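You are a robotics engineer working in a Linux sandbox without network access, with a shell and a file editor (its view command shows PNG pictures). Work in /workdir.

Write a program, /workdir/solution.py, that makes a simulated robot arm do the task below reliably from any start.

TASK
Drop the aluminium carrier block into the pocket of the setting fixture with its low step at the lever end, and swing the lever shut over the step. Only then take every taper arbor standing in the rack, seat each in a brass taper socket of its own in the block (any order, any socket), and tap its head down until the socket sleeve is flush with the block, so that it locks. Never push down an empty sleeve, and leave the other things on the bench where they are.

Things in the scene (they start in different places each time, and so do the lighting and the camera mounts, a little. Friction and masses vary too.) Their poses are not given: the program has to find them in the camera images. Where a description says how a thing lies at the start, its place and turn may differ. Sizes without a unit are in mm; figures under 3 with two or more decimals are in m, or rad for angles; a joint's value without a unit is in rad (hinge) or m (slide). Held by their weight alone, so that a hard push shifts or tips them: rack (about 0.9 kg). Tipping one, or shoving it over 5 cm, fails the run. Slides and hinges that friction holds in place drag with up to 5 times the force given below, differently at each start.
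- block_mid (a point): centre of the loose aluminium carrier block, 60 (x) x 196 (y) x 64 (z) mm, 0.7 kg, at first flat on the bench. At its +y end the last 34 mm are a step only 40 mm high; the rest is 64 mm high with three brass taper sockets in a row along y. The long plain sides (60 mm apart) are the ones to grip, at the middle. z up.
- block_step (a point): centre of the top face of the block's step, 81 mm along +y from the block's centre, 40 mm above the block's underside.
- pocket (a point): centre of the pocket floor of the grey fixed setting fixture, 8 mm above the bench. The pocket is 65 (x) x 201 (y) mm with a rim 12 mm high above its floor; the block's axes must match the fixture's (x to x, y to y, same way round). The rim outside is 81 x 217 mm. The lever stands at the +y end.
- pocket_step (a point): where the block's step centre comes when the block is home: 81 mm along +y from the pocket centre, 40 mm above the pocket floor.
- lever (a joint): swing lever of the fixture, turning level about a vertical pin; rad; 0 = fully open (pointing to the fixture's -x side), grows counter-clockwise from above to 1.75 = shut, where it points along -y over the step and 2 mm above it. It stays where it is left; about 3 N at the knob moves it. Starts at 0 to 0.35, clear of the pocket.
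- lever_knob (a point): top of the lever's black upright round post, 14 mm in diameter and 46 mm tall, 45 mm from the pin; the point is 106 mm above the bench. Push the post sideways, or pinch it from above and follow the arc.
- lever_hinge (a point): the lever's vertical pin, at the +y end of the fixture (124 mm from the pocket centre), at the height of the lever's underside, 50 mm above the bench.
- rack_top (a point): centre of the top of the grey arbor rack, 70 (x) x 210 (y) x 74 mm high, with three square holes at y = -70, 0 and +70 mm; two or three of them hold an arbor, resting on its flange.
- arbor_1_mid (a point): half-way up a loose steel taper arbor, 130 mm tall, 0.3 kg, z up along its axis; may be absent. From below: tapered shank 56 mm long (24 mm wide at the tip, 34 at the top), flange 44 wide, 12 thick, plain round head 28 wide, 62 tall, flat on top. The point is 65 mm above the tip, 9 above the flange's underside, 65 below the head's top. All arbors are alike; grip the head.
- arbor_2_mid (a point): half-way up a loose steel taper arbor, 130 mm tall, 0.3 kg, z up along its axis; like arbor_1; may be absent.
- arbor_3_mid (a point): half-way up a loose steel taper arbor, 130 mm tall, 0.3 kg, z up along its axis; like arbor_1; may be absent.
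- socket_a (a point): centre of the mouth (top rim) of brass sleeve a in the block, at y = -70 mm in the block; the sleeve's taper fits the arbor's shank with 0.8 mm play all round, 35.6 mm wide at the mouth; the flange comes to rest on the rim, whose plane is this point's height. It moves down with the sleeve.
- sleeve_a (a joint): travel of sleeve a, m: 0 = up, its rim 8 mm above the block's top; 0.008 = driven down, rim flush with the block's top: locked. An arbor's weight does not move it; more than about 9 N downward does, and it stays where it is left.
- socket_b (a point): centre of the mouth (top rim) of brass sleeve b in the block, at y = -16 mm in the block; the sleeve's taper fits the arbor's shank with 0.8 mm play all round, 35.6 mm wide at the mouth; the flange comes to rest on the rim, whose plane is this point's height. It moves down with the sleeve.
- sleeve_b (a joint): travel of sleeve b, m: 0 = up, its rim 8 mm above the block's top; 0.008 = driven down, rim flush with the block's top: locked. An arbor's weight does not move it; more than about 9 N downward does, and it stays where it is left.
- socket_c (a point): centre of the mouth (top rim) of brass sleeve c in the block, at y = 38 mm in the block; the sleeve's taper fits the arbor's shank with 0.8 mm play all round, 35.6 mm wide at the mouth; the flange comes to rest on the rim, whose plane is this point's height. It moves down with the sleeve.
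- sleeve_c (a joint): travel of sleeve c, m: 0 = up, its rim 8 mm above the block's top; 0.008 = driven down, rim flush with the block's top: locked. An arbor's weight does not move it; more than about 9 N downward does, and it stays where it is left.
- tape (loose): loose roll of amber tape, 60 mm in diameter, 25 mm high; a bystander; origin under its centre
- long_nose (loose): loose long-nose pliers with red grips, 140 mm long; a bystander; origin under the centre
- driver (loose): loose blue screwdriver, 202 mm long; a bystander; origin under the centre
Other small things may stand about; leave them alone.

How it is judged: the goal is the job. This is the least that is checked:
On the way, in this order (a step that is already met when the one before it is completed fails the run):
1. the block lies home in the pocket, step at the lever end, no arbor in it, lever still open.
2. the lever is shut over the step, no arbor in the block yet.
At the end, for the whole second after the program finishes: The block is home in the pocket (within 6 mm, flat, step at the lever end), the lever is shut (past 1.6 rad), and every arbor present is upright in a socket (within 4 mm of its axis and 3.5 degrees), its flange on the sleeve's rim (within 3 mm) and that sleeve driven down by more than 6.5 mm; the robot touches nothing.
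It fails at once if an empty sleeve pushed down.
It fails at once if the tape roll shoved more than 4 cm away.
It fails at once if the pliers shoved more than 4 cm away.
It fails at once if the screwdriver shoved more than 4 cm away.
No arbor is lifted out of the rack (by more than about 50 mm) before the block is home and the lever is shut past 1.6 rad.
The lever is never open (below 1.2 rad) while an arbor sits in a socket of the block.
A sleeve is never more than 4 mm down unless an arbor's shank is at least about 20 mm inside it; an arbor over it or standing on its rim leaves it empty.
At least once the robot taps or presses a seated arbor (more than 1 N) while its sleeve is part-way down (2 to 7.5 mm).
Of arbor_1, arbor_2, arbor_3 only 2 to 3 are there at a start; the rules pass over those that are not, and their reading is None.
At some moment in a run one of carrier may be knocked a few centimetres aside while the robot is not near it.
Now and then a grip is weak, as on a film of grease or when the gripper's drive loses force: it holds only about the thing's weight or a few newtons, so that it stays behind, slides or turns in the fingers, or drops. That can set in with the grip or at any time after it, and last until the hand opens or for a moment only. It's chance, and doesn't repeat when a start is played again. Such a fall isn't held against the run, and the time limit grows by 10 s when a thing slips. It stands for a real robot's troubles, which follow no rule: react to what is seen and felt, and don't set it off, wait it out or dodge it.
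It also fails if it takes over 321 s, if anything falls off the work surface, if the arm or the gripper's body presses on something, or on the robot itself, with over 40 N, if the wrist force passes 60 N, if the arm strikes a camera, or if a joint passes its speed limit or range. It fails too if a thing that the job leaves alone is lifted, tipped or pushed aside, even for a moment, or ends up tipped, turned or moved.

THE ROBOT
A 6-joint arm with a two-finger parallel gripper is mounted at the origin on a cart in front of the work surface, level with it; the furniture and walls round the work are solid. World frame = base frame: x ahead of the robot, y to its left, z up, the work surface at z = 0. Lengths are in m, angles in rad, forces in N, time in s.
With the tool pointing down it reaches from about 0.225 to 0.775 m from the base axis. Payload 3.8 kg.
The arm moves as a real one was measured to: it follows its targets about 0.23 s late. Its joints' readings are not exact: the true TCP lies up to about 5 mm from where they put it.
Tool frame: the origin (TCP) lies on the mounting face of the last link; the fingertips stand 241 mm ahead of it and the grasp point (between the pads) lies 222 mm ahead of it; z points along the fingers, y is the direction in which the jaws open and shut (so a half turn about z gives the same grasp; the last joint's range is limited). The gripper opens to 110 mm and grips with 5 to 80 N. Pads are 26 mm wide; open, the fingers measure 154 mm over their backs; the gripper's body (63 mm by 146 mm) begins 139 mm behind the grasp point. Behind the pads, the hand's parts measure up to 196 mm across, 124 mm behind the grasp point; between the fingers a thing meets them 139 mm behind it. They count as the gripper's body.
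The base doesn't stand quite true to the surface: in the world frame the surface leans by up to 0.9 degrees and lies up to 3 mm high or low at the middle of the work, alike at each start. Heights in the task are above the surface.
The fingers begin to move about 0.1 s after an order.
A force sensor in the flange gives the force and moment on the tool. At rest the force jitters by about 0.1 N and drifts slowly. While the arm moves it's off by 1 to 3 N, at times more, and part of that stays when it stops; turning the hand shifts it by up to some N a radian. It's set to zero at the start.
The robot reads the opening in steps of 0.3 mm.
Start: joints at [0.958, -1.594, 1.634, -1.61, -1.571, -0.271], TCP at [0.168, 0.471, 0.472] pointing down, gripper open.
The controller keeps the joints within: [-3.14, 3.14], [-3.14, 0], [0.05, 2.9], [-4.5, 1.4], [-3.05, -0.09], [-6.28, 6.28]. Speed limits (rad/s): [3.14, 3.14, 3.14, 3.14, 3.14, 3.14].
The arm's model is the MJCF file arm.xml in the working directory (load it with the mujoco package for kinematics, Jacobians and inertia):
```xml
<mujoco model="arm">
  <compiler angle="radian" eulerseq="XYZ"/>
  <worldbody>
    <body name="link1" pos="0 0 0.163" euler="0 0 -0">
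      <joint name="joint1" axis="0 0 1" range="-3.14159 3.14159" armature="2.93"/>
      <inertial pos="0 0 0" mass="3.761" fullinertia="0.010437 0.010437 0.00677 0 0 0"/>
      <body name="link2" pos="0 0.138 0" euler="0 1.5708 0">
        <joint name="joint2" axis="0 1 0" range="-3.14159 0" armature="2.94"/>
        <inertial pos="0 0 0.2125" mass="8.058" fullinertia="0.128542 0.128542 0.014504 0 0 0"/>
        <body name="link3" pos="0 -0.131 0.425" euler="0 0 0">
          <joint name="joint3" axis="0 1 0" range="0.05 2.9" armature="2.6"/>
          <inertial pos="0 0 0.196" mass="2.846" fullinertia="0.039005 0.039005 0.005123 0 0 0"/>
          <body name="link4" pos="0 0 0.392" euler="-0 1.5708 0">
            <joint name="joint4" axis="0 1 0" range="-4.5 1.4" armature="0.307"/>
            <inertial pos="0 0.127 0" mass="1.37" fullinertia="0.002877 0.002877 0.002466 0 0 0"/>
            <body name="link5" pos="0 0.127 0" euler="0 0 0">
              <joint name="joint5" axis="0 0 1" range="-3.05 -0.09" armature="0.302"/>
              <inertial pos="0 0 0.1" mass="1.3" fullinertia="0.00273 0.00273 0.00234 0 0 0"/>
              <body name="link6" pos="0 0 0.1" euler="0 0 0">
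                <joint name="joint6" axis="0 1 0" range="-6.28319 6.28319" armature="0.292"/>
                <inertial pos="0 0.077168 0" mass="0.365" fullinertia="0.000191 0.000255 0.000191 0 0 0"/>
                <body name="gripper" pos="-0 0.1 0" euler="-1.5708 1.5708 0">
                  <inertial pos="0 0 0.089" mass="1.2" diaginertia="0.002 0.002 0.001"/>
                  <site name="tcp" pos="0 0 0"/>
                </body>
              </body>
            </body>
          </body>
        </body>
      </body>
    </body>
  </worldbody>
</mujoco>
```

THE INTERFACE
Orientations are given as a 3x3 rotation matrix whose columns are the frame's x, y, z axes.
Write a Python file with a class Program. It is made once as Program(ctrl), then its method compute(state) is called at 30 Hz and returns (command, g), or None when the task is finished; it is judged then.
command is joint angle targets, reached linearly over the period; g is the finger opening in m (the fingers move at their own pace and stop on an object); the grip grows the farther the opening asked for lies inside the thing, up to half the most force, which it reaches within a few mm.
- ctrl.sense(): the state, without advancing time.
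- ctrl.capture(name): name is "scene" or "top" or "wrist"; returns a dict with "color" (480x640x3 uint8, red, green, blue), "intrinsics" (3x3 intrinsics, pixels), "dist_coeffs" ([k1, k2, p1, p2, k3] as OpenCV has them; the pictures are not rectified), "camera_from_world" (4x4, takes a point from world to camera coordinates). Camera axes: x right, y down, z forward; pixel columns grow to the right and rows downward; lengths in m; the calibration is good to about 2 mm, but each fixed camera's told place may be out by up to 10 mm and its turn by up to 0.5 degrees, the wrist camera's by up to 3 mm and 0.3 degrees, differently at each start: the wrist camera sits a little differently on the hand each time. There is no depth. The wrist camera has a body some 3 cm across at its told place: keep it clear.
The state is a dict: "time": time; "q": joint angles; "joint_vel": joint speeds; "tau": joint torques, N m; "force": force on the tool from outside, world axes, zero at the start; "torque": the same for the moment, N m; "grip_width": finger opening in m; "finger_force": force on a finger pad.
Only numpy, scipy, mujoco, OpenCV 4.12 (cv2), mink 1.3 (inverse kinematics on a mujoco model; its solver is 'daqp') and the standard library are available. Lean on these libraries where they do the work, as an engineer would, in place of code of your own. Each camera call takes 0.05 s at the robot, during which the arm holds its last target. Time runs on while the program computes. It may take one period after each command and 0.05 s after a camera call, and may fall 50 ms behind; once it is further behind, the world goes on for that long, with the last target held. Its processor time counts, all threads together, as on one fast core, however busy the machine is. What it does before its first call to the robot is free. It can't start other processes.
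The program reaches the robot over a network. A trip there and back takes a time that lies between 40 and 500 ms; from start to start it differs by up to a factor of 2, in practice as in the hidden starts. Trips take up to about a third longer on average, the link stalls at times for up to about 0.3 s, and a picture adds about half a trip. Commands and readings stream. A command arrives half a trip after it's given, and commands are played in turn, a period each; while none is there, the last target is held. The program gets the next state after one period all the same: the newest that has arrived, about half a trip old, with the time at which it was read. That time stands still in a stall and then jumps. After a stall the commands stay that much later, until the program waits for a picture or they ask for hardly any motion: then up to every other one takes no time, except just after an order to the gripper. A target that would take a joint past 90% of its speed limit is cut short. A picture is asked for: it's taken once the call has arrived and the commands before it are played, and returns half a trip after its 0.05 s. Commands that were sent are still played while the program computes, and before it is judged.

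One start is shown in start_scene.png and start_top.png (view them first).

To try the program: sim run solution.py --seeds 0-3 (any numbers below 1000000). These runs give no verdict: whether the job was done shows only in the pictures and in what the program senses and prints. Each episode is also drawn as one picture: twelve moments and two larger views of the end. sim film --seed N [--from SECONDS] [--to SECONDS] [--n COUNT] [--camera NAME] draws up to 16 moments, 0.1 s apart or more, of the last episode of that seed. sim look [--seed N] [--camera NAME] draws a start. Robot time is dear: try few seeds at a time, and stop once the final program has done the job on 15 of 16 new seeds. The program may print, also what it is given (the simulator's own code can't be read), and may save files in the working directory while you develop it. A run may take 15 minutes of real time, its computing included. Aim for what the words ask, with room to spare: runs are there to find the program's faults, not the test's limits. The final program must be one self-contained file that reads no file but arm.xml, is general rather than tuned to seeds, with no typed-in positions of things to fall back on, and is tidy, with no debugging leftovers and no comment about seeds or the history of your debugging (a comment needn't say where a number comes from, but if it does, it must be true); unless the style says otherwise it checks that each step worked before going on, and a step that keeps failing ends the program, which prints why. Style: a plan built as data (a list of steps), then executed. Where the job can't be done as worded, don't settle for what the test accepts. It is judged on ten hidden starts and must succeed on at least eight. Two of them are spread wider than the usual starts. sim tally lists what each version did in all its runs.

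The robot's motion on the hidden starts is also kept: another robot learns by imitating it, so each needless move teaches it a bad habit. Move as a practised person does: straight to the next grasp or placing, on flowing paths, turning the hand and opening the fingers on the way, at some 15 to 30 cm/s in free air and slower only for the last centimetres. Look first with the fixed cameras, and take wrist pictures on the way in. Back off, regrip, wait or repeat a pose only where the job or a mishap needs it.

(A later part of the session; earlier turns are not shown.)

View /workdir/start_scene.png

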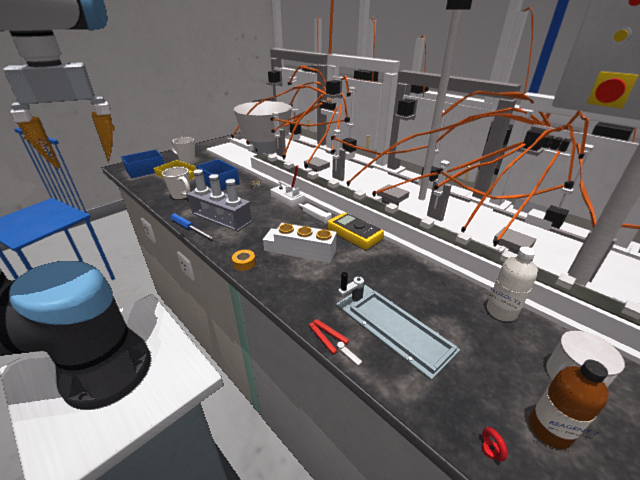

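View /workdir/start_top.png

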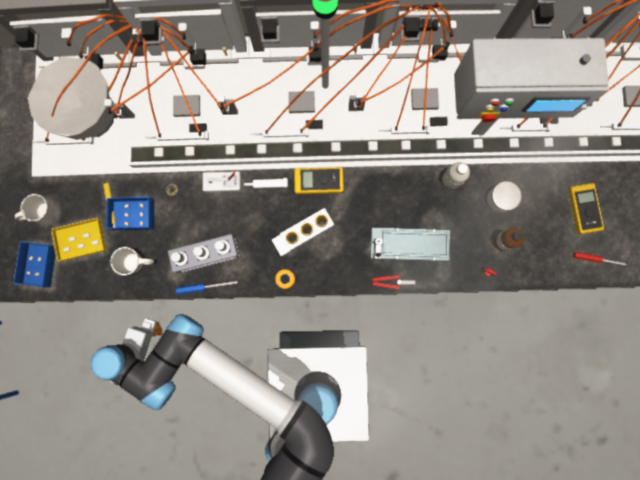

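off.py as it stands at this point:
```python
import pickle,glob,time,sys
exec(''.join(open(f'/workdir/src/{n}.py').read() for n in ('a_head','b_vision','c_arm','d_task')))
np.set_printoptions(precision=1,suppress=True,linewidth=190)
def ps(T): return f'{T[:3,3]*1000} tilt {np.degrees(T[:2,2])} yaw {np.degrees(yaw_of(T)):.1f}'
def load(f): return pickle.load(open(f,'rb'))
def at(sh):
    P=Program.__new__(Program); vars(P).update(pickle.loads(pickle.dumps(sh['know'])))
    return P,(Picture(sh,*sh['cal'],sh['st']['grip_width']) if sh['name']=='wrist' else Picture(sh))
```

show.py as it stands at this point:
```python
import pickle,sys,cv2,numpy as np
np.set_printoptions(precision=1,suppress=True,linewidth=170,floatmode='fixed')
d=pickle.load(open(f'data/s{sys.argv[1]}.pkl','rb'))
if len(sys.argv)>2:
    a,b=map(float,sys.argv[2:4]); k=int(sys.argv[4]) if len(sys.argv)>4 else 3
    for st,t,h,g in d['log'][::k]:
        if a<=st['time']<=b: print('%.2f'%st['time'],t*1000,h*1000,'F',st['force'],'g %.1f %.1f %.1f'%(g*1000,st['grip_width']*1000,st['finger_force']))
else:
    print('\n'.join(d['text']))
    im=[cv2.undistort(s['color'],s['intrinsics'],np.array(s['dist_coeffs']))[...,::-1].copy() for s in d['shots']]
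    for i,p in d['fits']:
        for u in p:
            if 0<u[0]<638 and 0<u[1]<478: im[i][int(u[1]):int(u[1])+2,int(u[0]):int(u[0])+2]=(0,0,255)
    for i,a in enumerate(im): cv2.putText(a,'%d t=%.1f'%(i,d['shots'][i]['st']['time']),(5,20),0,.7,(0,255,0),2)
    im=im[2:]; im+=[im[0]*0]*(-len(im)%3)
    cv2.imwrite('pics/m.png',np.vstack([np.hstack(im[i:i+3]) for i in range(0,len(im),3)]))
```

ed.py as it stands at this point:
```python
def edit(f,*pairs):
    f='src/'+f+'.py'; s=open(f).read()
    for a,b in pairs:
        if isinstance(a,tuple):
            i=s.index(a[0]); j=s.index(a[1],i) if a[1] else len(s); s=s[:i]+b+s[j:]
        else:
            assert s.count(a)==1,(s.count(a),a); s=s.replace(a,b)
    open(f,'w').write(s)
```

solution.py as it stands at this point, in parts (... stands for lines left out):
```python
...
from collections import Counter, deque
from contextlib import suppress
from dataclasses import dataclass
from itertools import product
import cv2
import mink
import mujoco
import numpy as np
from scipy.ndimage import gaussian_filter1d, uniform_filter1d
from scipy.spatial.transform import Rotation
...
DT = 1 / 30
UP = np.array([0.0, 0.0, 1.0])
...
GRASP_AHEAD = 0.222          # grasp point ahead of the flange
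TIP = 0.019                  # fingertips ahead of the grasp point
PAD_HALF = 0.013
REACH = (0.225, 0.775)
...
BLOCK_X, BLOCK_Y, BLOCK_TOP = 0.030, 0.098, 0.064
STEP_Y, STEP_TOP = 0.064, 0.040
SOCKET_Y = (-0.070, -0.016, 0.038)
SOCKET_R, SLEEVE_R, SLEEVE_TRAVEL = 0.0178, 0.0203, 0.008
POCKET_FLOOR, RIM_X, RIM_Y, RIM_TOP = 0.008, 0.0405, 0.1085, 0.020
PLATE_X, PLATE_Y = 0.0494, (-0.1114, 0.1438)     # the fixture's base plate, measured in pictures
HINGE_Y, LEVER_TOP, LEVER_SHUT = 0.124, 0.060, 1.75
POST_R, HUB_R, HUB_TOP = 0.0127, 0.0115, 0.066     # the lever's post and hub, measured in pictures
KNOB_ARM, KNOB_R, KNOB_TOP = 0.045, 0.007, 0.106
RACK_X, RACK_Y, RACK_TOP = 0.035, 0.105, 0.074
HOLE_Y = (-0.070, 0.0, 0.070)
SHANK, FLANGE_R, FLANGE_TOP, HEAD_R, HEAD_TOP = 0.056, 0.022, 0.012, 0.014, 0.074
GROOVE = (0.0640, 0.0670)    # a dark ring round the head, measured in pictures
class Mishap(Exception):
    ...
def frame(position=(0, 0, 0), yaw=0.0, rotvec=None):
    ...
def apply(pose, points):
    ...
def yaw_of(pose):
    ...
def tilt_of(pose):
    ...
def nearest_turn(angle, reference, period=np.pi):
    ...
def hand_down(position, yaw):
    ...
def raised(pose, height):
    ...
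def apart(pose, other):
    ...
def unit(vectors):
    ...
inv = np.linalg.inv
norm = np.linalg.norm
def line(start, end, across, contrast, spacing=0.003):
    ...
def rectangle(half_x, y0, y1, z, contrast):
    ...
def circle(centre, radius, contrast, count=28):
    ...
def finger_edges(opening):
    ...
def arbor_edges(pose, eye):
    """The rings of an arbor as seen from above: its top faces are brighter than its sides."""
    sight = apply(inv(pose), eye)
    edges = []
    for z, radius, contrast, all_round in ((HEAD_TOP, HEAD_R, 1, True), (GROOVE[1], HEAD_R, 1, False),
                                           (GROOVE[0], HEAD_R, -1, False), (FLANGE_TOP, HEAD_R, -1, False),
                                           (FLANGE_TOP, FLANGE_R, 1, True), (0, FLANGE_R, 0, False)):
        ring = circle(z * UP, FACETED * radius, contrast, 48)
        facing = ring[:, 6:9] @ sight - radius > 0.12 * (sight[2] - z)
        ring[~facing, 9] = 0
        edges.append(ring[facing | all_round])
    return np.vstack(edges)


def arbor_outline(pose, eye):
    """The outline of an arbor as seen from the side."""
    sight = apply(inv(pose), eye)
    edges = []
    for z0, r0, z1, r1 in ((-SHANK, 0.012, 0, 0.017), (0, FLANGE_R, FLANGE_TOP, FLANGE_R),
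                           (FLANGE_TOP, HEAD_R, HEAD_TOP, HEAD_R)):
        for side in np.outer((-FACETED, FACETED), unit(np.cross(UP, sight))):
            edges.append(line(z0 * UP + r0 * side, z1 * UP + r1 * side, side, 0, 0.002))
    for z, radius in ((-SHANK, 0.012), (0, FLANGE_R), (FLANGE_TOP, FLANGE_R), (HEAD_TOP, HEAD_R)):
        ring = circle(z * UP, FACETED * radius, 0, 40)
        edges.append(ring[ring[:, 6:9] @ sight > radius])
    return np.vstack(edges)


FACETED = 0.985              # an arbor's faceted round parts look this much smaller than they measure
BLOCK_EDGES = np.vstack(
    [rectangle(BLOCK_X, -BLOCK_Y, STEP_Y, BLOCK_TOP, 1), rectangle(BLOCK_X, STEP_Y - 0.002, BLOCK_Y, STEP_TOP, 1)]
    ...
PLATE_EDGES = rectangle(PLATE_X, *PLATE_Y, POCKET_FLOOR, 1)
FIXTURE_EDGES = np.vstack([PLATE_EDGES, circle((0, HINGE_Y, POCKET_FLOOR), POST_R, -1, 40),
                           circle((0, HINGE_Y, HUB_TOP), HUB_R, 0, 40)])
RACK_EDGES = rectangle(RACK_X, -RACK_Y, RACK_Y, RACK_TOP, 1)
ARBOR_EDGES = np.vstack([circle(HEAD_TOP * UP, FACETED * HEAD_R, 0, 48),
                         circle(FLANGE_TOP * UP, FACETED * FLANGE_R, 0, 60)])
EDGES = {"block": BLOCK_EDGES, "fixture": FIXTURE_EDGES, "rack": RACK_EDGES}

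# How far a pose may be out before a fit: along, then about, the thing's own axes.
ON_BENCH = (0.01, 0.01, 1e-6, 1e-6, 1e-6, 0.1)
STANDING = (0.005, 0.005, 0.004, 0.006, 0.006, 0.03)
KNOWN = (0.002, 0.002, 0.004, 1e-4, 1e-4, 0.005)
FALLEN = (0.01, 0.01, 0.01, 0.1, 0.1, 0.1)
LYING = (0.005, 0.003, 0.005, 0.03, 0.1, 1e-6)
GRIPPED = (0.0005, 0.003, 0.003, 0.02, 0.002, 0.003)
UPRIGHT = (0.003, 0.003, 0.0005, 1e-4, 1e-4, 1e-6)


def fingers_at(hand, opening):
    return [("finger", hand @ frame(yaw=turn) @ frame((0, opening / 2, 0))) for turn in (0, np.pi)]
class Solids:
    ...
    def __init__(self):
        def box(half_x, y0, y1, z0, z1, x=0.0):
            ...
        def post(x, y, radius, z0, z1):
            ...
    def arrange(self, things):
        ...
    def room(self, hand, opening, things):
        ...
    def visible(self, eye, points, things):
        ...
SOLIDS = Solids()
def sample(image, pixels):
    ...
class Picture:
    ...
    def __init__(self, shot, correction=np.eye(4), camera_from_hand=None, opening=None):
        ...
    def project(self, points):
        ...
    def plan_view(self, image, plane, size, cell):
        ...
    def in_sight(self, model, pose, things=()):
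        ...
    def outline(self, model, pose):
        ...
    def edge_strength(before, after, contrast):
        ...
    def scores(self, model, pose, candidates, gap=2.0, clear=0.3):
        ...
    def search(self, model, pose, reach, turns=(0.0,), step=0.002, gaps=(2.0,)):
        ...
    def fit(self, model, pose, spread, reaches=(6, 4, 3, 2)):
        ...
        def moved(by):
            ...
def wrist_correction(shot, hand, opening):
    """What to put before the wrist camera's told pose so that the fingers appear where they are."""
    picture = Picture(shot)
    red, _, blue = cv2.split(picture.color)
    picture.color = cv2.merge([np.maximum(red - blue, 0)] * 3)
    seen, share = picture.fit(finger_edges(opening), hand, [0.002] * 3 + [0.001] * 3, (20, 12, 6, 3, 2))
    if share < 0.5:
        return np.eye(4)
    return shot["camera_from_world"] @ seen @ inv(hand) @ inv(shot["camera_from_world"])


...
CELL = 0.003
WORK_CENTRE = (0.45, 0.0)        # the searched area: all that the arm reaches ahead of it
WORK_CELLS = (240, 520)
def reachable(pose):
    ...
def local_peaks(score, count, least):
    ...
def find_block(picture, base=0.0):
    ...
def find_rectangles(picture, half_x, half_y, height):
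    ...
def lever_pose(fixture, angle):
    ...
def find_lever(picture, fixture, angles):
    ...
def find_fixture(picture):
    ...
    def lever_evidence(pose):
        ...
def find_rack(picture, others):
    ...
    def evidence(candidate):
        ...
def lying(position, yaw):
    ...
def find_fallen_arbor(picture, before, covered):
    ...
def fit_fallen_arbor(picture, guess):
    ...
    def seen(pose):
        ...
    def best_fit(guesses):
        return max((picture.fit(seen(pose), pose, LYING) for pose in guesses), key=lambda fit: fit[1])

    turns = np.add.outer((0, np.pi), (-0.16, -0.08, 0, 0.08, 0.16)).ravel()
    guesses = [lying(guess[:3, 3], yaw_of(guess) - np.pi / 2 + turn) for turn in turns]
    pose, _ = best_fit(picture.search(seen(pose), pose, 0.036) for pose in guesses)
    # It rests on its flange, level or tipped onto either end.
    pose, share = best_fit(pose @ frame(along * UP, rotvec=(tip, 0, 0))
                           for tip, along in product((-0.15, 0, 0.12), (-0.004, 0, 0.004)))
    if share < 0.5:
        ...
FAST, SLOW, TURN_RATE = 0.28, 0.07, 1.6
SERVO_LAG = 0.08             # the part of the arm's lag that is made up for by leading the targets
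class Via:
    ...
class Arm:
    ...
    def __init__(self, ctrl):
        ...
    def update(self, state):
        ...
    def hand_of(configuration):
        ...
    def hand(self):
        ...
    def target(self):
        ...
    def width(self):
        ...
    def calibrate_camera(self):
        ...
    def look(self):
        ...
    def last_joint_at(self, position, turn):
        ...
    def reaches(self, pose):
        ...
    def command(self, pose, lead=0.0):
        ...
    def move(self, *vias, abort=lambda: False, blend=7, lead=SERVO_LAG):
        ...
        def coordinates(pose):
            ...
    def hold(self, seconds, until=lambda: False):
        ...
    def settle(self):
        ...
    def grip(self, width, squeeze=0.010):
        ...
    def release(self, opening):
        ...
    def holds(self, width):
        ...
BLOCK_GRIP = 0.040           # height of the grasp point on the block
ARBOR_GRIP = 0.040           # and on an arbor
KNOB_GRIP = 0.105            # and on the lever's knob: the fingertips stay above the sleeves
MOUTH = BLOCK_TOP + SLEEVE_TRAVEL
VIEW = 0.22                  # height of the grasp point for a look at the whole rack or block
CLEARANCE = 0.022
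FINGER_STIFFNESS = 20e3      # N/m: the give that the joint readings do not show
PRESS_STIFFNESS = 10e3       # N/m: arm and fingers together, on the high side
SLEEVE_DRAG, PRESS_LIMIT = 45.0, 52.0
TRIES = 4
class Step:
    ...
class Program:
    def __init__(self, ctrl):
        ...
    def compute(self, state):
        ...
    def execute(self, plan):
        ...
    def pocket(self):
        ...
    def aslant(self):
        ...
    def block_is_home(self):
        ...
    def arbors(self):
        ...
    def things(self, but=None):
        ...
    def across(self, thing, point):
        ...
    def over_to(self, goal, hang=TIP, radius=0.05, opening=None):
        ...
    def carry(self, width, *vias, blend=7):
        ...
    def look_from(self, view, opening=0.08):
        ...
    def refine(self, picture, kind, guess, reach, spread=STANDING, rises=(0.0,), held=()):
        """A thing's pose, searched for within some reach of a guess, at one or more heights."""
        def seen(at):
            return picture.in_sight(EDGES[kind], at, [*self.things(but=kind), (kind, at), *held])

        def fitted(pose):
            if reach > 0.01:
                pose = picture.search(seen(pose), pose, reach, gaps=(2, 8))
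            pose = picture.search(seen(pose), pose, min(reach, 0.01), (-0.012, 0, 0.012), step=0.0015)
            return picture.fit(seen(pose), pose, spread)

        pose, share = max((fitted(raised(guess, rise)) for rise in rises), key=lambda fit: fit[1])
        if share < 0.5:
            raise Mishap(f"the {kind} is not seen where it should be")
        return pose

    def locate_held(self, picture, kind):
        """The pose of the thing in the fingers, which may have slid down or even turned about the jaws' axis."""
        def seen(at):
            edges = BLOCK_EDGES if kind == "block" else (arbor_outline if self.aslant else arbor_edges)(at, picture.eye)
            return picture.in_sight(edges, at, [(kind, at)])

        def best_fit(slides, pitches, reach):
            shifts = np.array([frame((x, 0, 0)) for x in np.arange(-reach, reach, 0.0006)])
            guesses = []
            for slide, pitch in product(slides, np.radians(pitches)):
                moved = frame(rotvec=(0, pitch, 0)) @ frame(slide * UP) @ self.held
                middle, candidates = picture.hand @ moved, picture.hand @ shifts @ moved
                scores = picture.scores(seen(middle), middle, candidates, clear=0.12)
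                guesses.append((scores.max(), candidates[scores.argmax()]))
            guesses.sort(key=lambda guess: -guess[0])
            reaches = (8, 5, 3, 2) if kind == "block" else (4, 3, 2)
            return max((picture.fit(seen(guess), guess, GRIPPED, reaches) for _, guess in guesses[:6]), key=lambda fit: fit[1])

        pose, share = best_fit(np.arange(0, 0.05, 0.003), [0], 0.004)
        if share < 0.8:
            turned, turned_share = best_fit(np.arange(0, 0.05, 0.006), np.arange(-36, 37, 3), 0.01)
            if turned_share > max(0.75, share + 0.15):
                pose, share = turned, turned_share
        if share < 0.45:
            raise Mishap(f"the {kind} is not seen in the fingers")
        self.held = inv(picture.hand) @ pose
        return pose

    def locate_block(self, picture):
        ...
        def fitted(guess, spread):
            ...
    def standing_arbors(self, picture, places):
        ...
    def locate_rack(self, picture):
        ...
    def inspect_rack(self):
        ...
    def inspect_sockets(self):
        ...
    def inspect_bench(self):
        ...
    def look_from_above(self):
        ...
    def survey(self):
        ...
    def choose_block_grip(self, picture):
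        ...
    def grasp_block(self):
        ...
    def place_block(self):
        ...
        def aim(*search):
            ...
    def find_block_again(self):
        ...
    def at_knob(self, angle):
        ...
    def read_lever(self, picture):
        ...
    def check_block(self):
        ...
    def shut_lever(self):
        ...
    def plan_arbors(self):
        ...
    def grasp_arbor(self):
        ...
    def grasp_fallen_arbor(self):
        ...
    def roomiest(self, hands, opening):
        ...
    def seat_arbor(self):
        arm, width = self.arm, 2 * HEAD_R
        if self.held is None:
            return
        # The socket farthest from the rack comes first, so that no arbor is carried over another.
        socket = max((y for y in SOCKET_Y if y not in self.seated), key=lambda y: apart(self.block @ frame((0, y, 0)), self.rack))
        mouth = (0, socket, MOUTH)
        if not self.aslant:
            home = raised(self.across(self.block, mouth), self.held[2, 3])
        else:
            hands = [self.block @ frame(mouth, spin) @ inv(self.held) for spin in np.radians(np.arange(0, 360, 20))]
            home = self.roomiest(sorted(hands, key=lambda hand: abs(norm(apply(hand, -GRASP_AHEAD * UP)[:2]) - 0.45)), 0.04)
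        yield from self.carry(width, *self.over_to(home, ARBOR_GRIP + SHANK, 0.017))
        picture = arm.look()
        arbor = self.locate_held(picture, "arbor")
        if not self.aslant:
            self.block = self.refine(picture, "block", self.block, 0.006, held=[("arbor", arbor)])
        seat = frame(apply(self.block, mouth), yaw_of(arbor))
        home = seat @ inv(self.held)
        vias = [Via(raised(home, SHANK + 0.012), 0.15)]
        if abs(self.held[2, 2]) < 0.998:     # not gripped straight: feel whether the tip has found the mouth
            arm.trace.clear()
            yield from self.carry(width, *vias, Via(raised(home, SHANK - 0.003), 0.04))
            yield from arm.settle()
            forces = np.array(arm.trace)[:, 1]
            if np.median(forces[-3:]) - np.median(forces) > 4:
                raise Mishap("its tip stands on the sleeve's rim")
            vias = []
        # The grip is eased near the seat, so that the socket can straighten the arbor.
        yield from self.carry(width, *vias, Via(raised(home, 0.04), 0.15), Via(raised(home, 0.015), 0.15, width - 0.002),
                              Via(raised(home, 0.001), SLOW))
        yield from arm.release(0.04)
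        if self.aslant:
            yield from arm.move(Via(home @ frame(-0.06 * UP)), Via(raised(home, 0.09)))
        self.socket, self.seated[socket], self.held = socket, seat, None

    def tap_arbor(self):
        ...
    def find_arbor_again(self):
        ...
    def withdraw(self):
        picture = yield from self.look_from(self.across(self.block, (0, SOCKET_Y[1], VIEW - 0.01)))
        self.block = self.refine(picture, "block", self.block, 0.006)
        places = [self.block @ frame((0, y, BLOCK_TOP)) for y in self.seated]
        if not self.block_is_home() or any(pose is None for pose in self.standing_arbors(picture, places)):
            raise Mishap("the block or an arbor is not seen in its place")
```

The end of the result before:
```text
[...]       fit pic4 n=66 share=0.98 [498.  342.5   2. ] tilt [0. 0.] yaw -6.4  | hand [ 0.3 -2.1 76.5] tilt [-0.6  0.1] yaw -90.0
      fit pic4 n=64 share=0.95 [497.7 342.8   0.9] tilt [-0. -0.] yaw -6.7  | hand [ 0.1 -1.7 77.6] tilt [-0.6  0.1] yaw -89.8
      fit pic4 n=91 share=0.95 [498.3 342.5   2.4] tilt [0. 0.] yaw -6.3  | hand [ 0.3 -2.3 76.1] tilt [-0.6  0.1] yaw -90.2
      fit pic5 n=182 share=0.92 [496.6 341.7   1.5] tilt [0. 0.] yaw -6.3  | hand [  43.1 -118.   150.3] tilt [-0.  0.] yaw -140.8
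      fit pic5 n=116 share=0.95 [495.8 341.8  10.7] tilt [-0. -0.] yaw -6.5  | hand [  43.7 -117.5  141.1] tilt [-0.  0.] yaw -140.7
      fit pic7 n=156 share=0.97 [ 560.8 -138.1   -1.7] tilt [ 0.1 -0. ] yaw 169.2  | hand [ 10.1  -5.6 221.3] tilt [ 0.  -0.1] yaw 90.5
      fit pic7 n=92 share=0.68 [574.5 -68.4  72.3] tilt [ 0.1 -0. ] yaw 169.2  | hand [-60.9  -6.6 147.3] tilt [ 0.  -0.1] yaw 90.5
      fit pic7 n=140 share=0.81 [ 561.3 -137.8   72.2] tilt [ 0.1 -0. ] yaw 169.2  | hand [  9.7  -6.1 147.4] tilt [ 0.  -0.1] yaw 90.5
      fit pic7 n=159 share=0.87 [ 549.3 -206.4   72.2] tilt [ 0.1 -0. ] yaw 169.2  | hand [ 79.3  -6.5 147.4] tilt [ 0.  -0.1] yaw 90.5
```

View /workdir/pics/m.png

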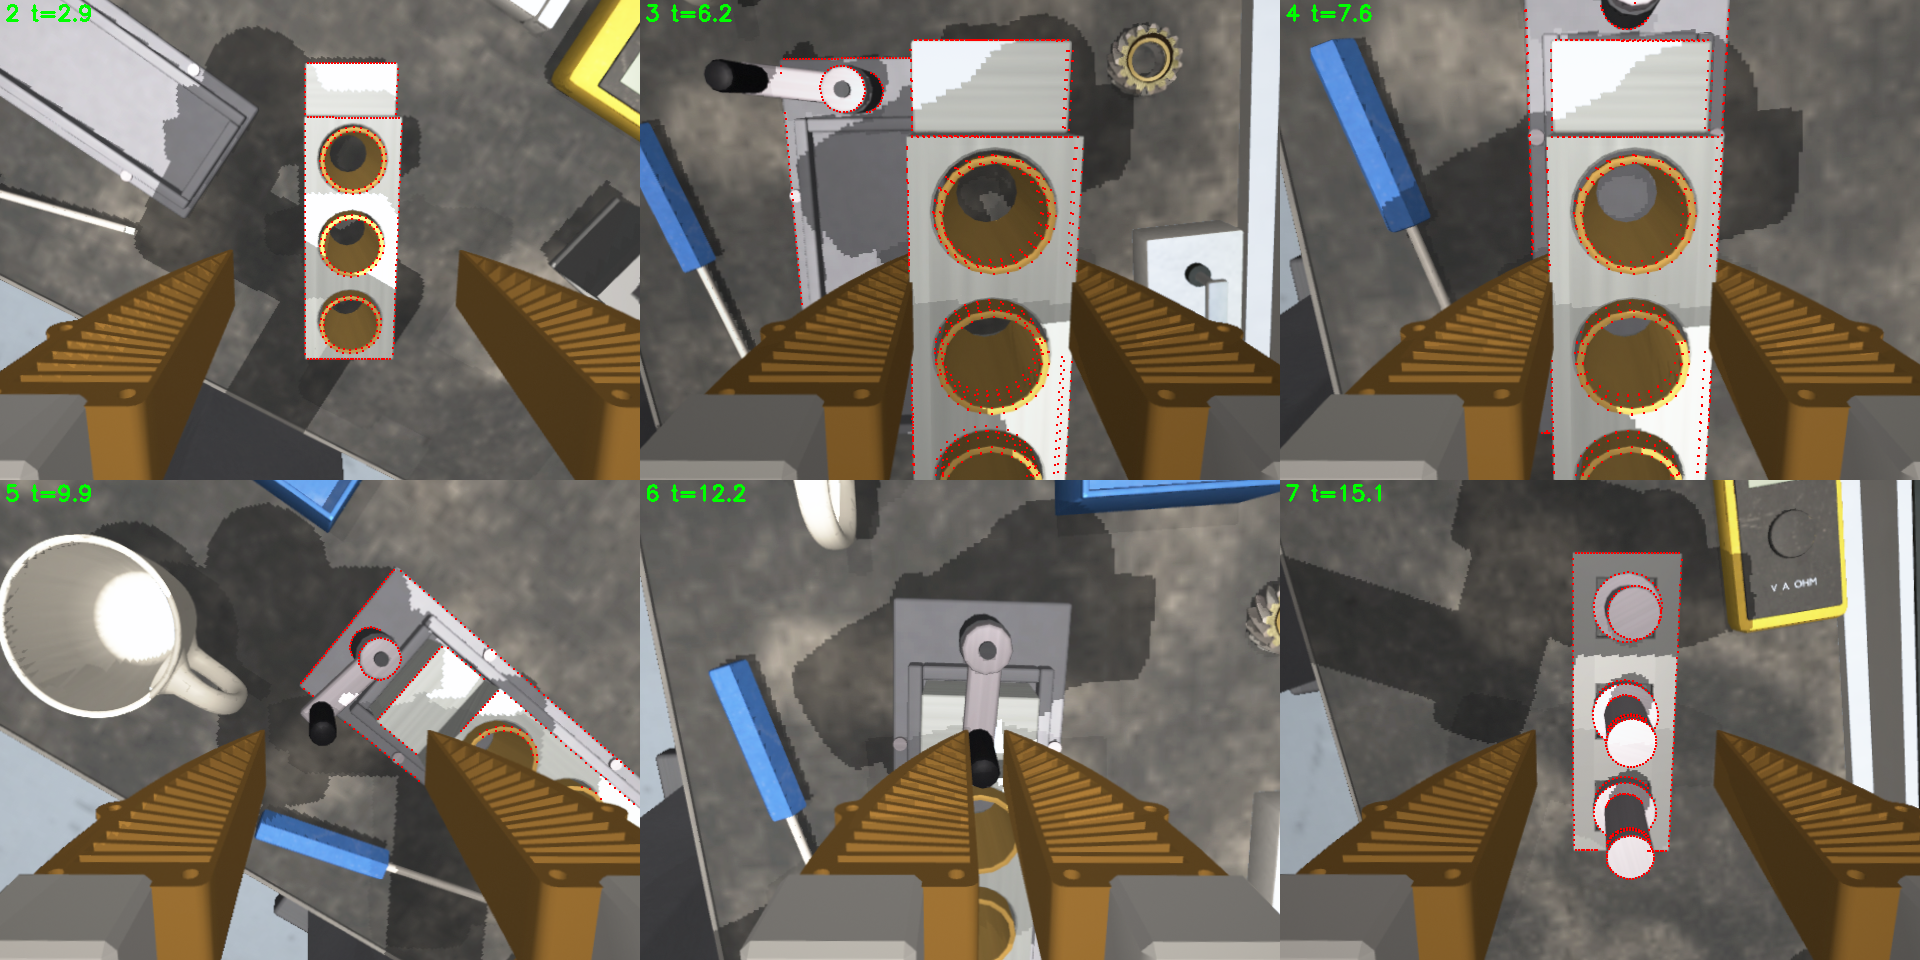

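```bash
cd /workdir; cat > t11.py <<'E'
from off import *
for f in sys.argv[1:]:
    B=None
    for sh in load(f)['shots']:
        k=sh['know']
        if sh['name']!='wrist' or k.get('rack') is None: continue
        P,p=at(sh)
        if k.get('held') is not None and sh['st']['grip_width']<.04:
            if B is not None: P.block=B
            try: a=P.locate_held(p,'arbor')
            except Mishap as e: print(e); continue
            if P.aslant: print(f,'aslant',ps(k['held']),'->',ps(P.held)); continue
            B=P.refine(p,'block',P.block,0.004,KNOWN,held=[('arbor',a)]); print(f,ps(inv(P.fixture)@B),'| held',ps(P.held))
E
for s in 5 6 7; do python show.py $s | grep -E "pic([89]|1[0-9]) " | awk '$NF<-80 && $NF>-100 || $NF>80' | grep -E " (1?[0-9]\.[0-9]?) ?\] tilt" | cut -c1-90; done
python - <<'E'
from ed import edit
edit('d_task',
("min(reach, 0.01), (-0.012, 0, 0.012), step=0.0015)","min(reach, 0.01), turns, step=0.0015)"),
("        def seen(at):\n            return picture.in_sight(EDGES","        turns = (-0.012, 0, 0.012) if reach > 0.01 else (0,)\n\n        def seen(at):\n            return picture.in_sight(EDGES"),
("self.block, 0.006, held=","self.block, 0.004, KNOWN, held="),
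("""            edges = BLOCK_EDGES if kind == "block" else (arbor_outline if self.aslant else arbor_edges)(at, picture.eye)
""","""            edges = BLOCK_EDGES if kind == "block" else arbor_edges(at, picture.eye)
            if kind == "arbor" and self.aslant:
                edges = np.vstack([edges, arbor_outline(at, picture.eye)])
"""),
("frame(rotvec=(0, pitch, 0)) @ frame(slide * UP) @ self.held","frame(rotvec=(0, pitch, 0)) @ self.held @ frame(-slide * UP)"),
("np.arange(0, 0.05, 0.003), [0]","np.arange(-0.003, 0.05, 0.003), [0]"),("np.arange(0, 0.05, 0.006)","np.arange(-0.006, 0.05, 0.006)"))
edit('b_vision',("facing = ring[:, 6:9] @ sight - radius > 0.12 * (sight[2] - z)","facing = ring[:, 6:9] @ sight - radius > 0.12 * abs(sight[2] - z)"),
("        edges.append(ring[facing | all_round])","        edges.append(ring[facing | (all_round and sight[2] > z)])"))
E
python t11.py data/s[14567].pkl
```

```text
      fit pic8 n=186 share=0.89 [497.1 341.8  10.1] tilt [0.  0.1] yaw -6.3  | hand [ 30.4
      fit pic9 n=165 share=0.87 [501.4 340.4  10.1] tilt [0.1 0.2] yaw -6.3  | hand [-21.6
      fit pic10 n=127 share=0.84 [501.9 340.7  11.5] tilt [0.1 0.1] yaw -6.2  | hand [-80.
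      fit pic11 n=170 share=0.91 [501.4 340.5  10.1] tilt [0.  0.1] yaw -6.3  | hand [-21.
      fit pic8 n=252 share=0.81 [ 555.9 -361.6    4.5] tilt [0.2 0. ] yaw -4.0  | hand [-6
      fit pic9 n=200 share=0.86 [ 555.6 -362.     4.2] tilt [0.1 0.2] yaw -3.9  | hand [ -
      fit pic10 n=135 share=0.88 [ 555.3 -361.7    4.4] tilt [0.2 0.1] yaw -3.9  | hand [ 
      fit pic11 n=161 share=0.90 [ 555.5 -361.9    4.3] tilt [0.1 0.1] yaw -4.0  | hand [ 
      fit pic8 n=189 share=0.95 [511.2 277.1  10.2] tilt [-0.   0.1] yaw -7.5  | hand [ 32
      fit pic9 n=152 share=0.95 [511.4 276.6   9.8] tilt [0.1 0.4] yaw -7.5  | hand [-18.4
      fit pic10 n=137 share=0.70 [512.1 279.3  10.4] tilt [0.  0.3] yaw -7.5  | hand [-78.
      fit pic11 n=161 share=0.97 [511.3 276.5   9.5] tilt [0.  0.3] yaw -7.5  | hand [-18.
the arbor is not seen in the fingers
data/s1.pkl [-0.7 -2.6  8.5] tilt [ 0.1 -0.4] yaw 0.0 | held [ 0.7 -0.2 42.8] tilt [-0.1  0.1] yaw -90.0
data/s1.pkl [-0.4 -2.9  8. ] tilt [ 0.1 -0.4] yaw 0.0 | held [ 0.4 -0.1 42. ] tilt [-0.2  0.1] yaw -90.0
data/s4.pkl [0.7 0.5 7.7] tilt [0.1 0. ] yaw -0.1 | held [-0.6 -0.  41.1] tilt [ 0.4 -0.1] yaw -90.0
data/s4.pkl aslant [-31.2   0.   33.7] tilt [43.3 -0. ] yaw -90.0 -> [-38.3   0.6  30.8] tilt [41.3 -0.1] yaw -90.0
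data/s4.pkl aslant [-31.2   0.   33.7] tilt [43.3 -0. ] yaw -90.0 -> [-38.4   0.6  30.6] tilt [41.3 -0.1] yaw -90.0
data/s5.pkl [0.5 0.3 8.7] tilt [-0. -0.] yaw -0.1 | held [-0.1 -0.2 42.1] tilt [ 0.2 -0.1] yaw 90.0
data/s5.pkl [ 5.  -0.5  8.4] tilt [-0. -0.] yaw -0.1 | held [-0.3 -0.1 41.1] tilt [ 0.  -0.1] yaw 90.0
data/s5.pkl [ 5.4  2.1 10. ] tilt [-0. -0.] yaw 0.0 | held [ 0.1 -0.2 42.4] tilt [ 0.1 -0.1] yaw 90.0
data/s6.pkl [0.5 2.3 7.9] tilt [0.1 0. ] yaw -0.1 | held [-0.  -0.1 42.1] tilt [ 0.2 -0.1] yaw 90.0
data/s6.pkl [0.3 2.1 7.4] tilt [0.1 0. ] yaw -0.1 | held [-0.3 -0.1 41.9] tilt [ 0.2 -0.1] yaw 90.0
data/s6.pkl [-0.   2.3  8. ] tilt [0.1 0. ] yaw -0.1 | held [-0.1 -0.  41.3] tilt [ 0.2 -0.1] yaw 90.0
data/s7.pkl [-0.5  0.1  7.6] tilt [-0.   0.1] yaw 0.1 | held [-0.8 -0.  41.8] tilt [ 0.  -0.1] yaw 90.0
data/s7.pkl [-0.2 -0.2  6.5] tilt [-0.   0.1] yaw 0.1 | held [-0. -0. 42.] tilt [-0.  -0.1] yaw 90.0
data/s7.pkl [ 0.1 -0.1  8. ] tilt [-0.   0.1] yaw 0.1 | held [-0.2  0.  41.3] tilt [-0.1 -0.1] yaw 90.0
```

```bash
cd /workdir; python - <<'E'
from ed import edit
edit('d_task',
(("        turns = (-0.012","        if share < 0.5:\n            raise Mishap(f\"the {kind} is not seen where"),'''        def seen(at):
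            return picture.in_sight(EDGES[kind], at, [*self.things(but=kind), (kind, at), *held])

        turns = (0,)
        if reach > 0.01:
            guess = picture.search(seen(guess), guess, reach, gaps=(2, 8))
            reach, turns = 0.01, (-0.012, 0, 0.012)
        starts = [picture.search(seen(at), at, reach, turns, step=0.0015) for at in (raised(guess, rise) for rise in rises)]
        starts += [starts[0] @ frame((0, slip, 0)) for slip in (-0.003, 0.003)]      # end edges have close neighbours
        pose, share = max((picture.fit(seen(start), start, spread) for start in starts), key=lambda fit: fit[1])
'''),
("self.block, 0.004, KNOWN, held=","self.block, 0.006, KNOWN, held="),
(("            edges = BLOCK_EDGES if","            return picture.in_sight(edges"),"""            edges = BLOCK_EDGES if kind == "block" else (arbor_outline if self.aslant else arbor_edges)(at, picture.eye)\n"""),
("""VIEW - 0.01)))
""","""VIEW - 0.01)))
        self.fixture = self.refine(picture, "fixture", self.fixture, 0.004, KNOWN)
"""))
edit('b_vision',("0.12 * abs(sight[2] - z)","0.12 * (sight[2] - z)"),
("(all_round and sight[2] > z)","all_round"),
("(FLANGE_TOP, FLANGE_R), (HEAD_TOP, HEAD_R)):","(FLANGE_TOP, FLANGE_R), (GROOVE[0], HEAD_R),\n                      (GROOVE[1], HEAD_R), (HEAD_TOP, HEAD_R)):"),
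("LYING = (0.005, 0.003,","LYING = (0.005, 0.0004,"))
E
cat >> t11.py <<'E'
    P,p=at(sh); P.fixture=P.refine(p,'fixture',P.fixture,.004,KNOWN); print('   final',ps(inv(P.fixture)@P.refine(p,'block',P.block,.006)))
    for sh in load(f)['shots']:
        if sh['name']=='wrist' and sh['know'].get('fallen') is not None:
            P,p=at(sh); T=fit_fallen_arbor(p,P.fallen); print('   fallen',T[:3,3]*1000,np.degrees(T[2,2]))
E
python t11.py data/s[14567].pkl
```

```text
data/s1.pkl aslant [-42.7  -0.   18.4] tilt [54.8  0. ] yaw -90.0 -> [-45.2   0.1  18.7] tilt [51.5 -0.1] yaw -90.1
data/s1.pkl [-0.7 -2.6  8.5] tilt [ 0.1 -0.4] yaw 0.0 | held [ 0.7 -0.2 42.8] tilt [-0.1  0.1] yaw -90.0
data/s1.pkl [-0.4 -2.8  8. ] tilt [ 0.1 -0.4] yaw 0.0 | held [ 0.4 -0.1 42. ] tilt [-0.2  0.1] yaw -90.0
   final [-2.2 -2.8  8.2] tilt [ 0.1 -0.1] yaw -0.0
   fallen [574.6  64.2  21. ] 10.378246866494521
data/s4.pkl [0.7 0.5 7.7] tilt [0.1 0. ] yaw -0.1 | held [-0.6 -0.  41.1] tilt [ 0.4 -0.1] yaw -90.0
data/s4.pkl aslant [-31.2   0.   33.7] tilt [43.3 -0. ] yaw -90.0 -> [-37.6   1.   39.9] tilt [42.3 -0. ] yaw -90.0
data/s4.pkl aslant [-31.2   0.   33.7] tilt [43.3 -0. ] yaw -90.0 -> [-38.5   0.6  30.6] tilt [41.5 -0. ] yaw -90.0
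   final [-1.4 -0.1  8.4] tilt [0.1 0.3] yaw 0.0
   fallen [502.7  29.1  22.2] 0.06936691463575813
data/s5.pkl [0.5 0.2 8.7] tilt [-0. -0.] yaw -0.1 | held [-0.1 -0.2 42.1] tilt [ 0.2 -0.1] yaw 90.0
data/s5.pkl [ 5.  -0.5  8.4] tilt [-0. -0.] yaw -0.1 | held [-0.3 -0.1 41.1] tilt [ 0.  -0.1] yaw 90.0
data/s5.pkl [ 5.5 -0.3 10. ] tilt [-0. -0.] yaw 0.0 | held [ 0.1 -0.2 42.4] tilt [ 0.1 -0.1] yaw 90.0
   final [ 3.1 -1.   9.1] tilt [0.  0.1] yaw -0.0
data/s6.pkl [0.5 2.3 7.9] tilt [0.1 0. ] yaw -0.1 | held [-0.  -0.1 42.1] tilt [ 0.2 -0.1] yaw 90.0
data/s6.pkl [0.3 2.1 7.4] tilt [0.1 0. ] yaw -0.1 | held [-0.3 -0.1 41.9] tilt [ 0.2 -0.1] yaw 90.0
data/s6.pkl [0.  2.2 7.9] tilt [0.1 0. ] yaw -0.1 | held [-0.1 -0.  41.3] tilt [ 0.2 -0.1] yaw 90.0
   final [-0.7  1.6  8.6] tilt [0.1 0.1] yaw -0.1
data/s7.pkl [-0.5  0.1  7.6] tilt [-0.   0.1] yaw 0.1 | held [-0.8 -0.  41.8] tilt [ 0.  -0.1] yaw 90.0
data/s7.pkl [-0.2 -0.2  6.5] tilt [-0.   0.1] yaw 0.1 | held [-0. -0. 42.] tilt [-0.  -0.1] yaw 90.0
data/s7.pkl [ 0.1 -0.1  8. ] tilt [-0.   0.1] yaw 0.1 | held [-0.2  0.  41.3] tilt [-0.1 -0.1] yaw 90.0
   final [-1.9 -0.2  7.9] tilt [0.  0.3] yaw 0.1
```

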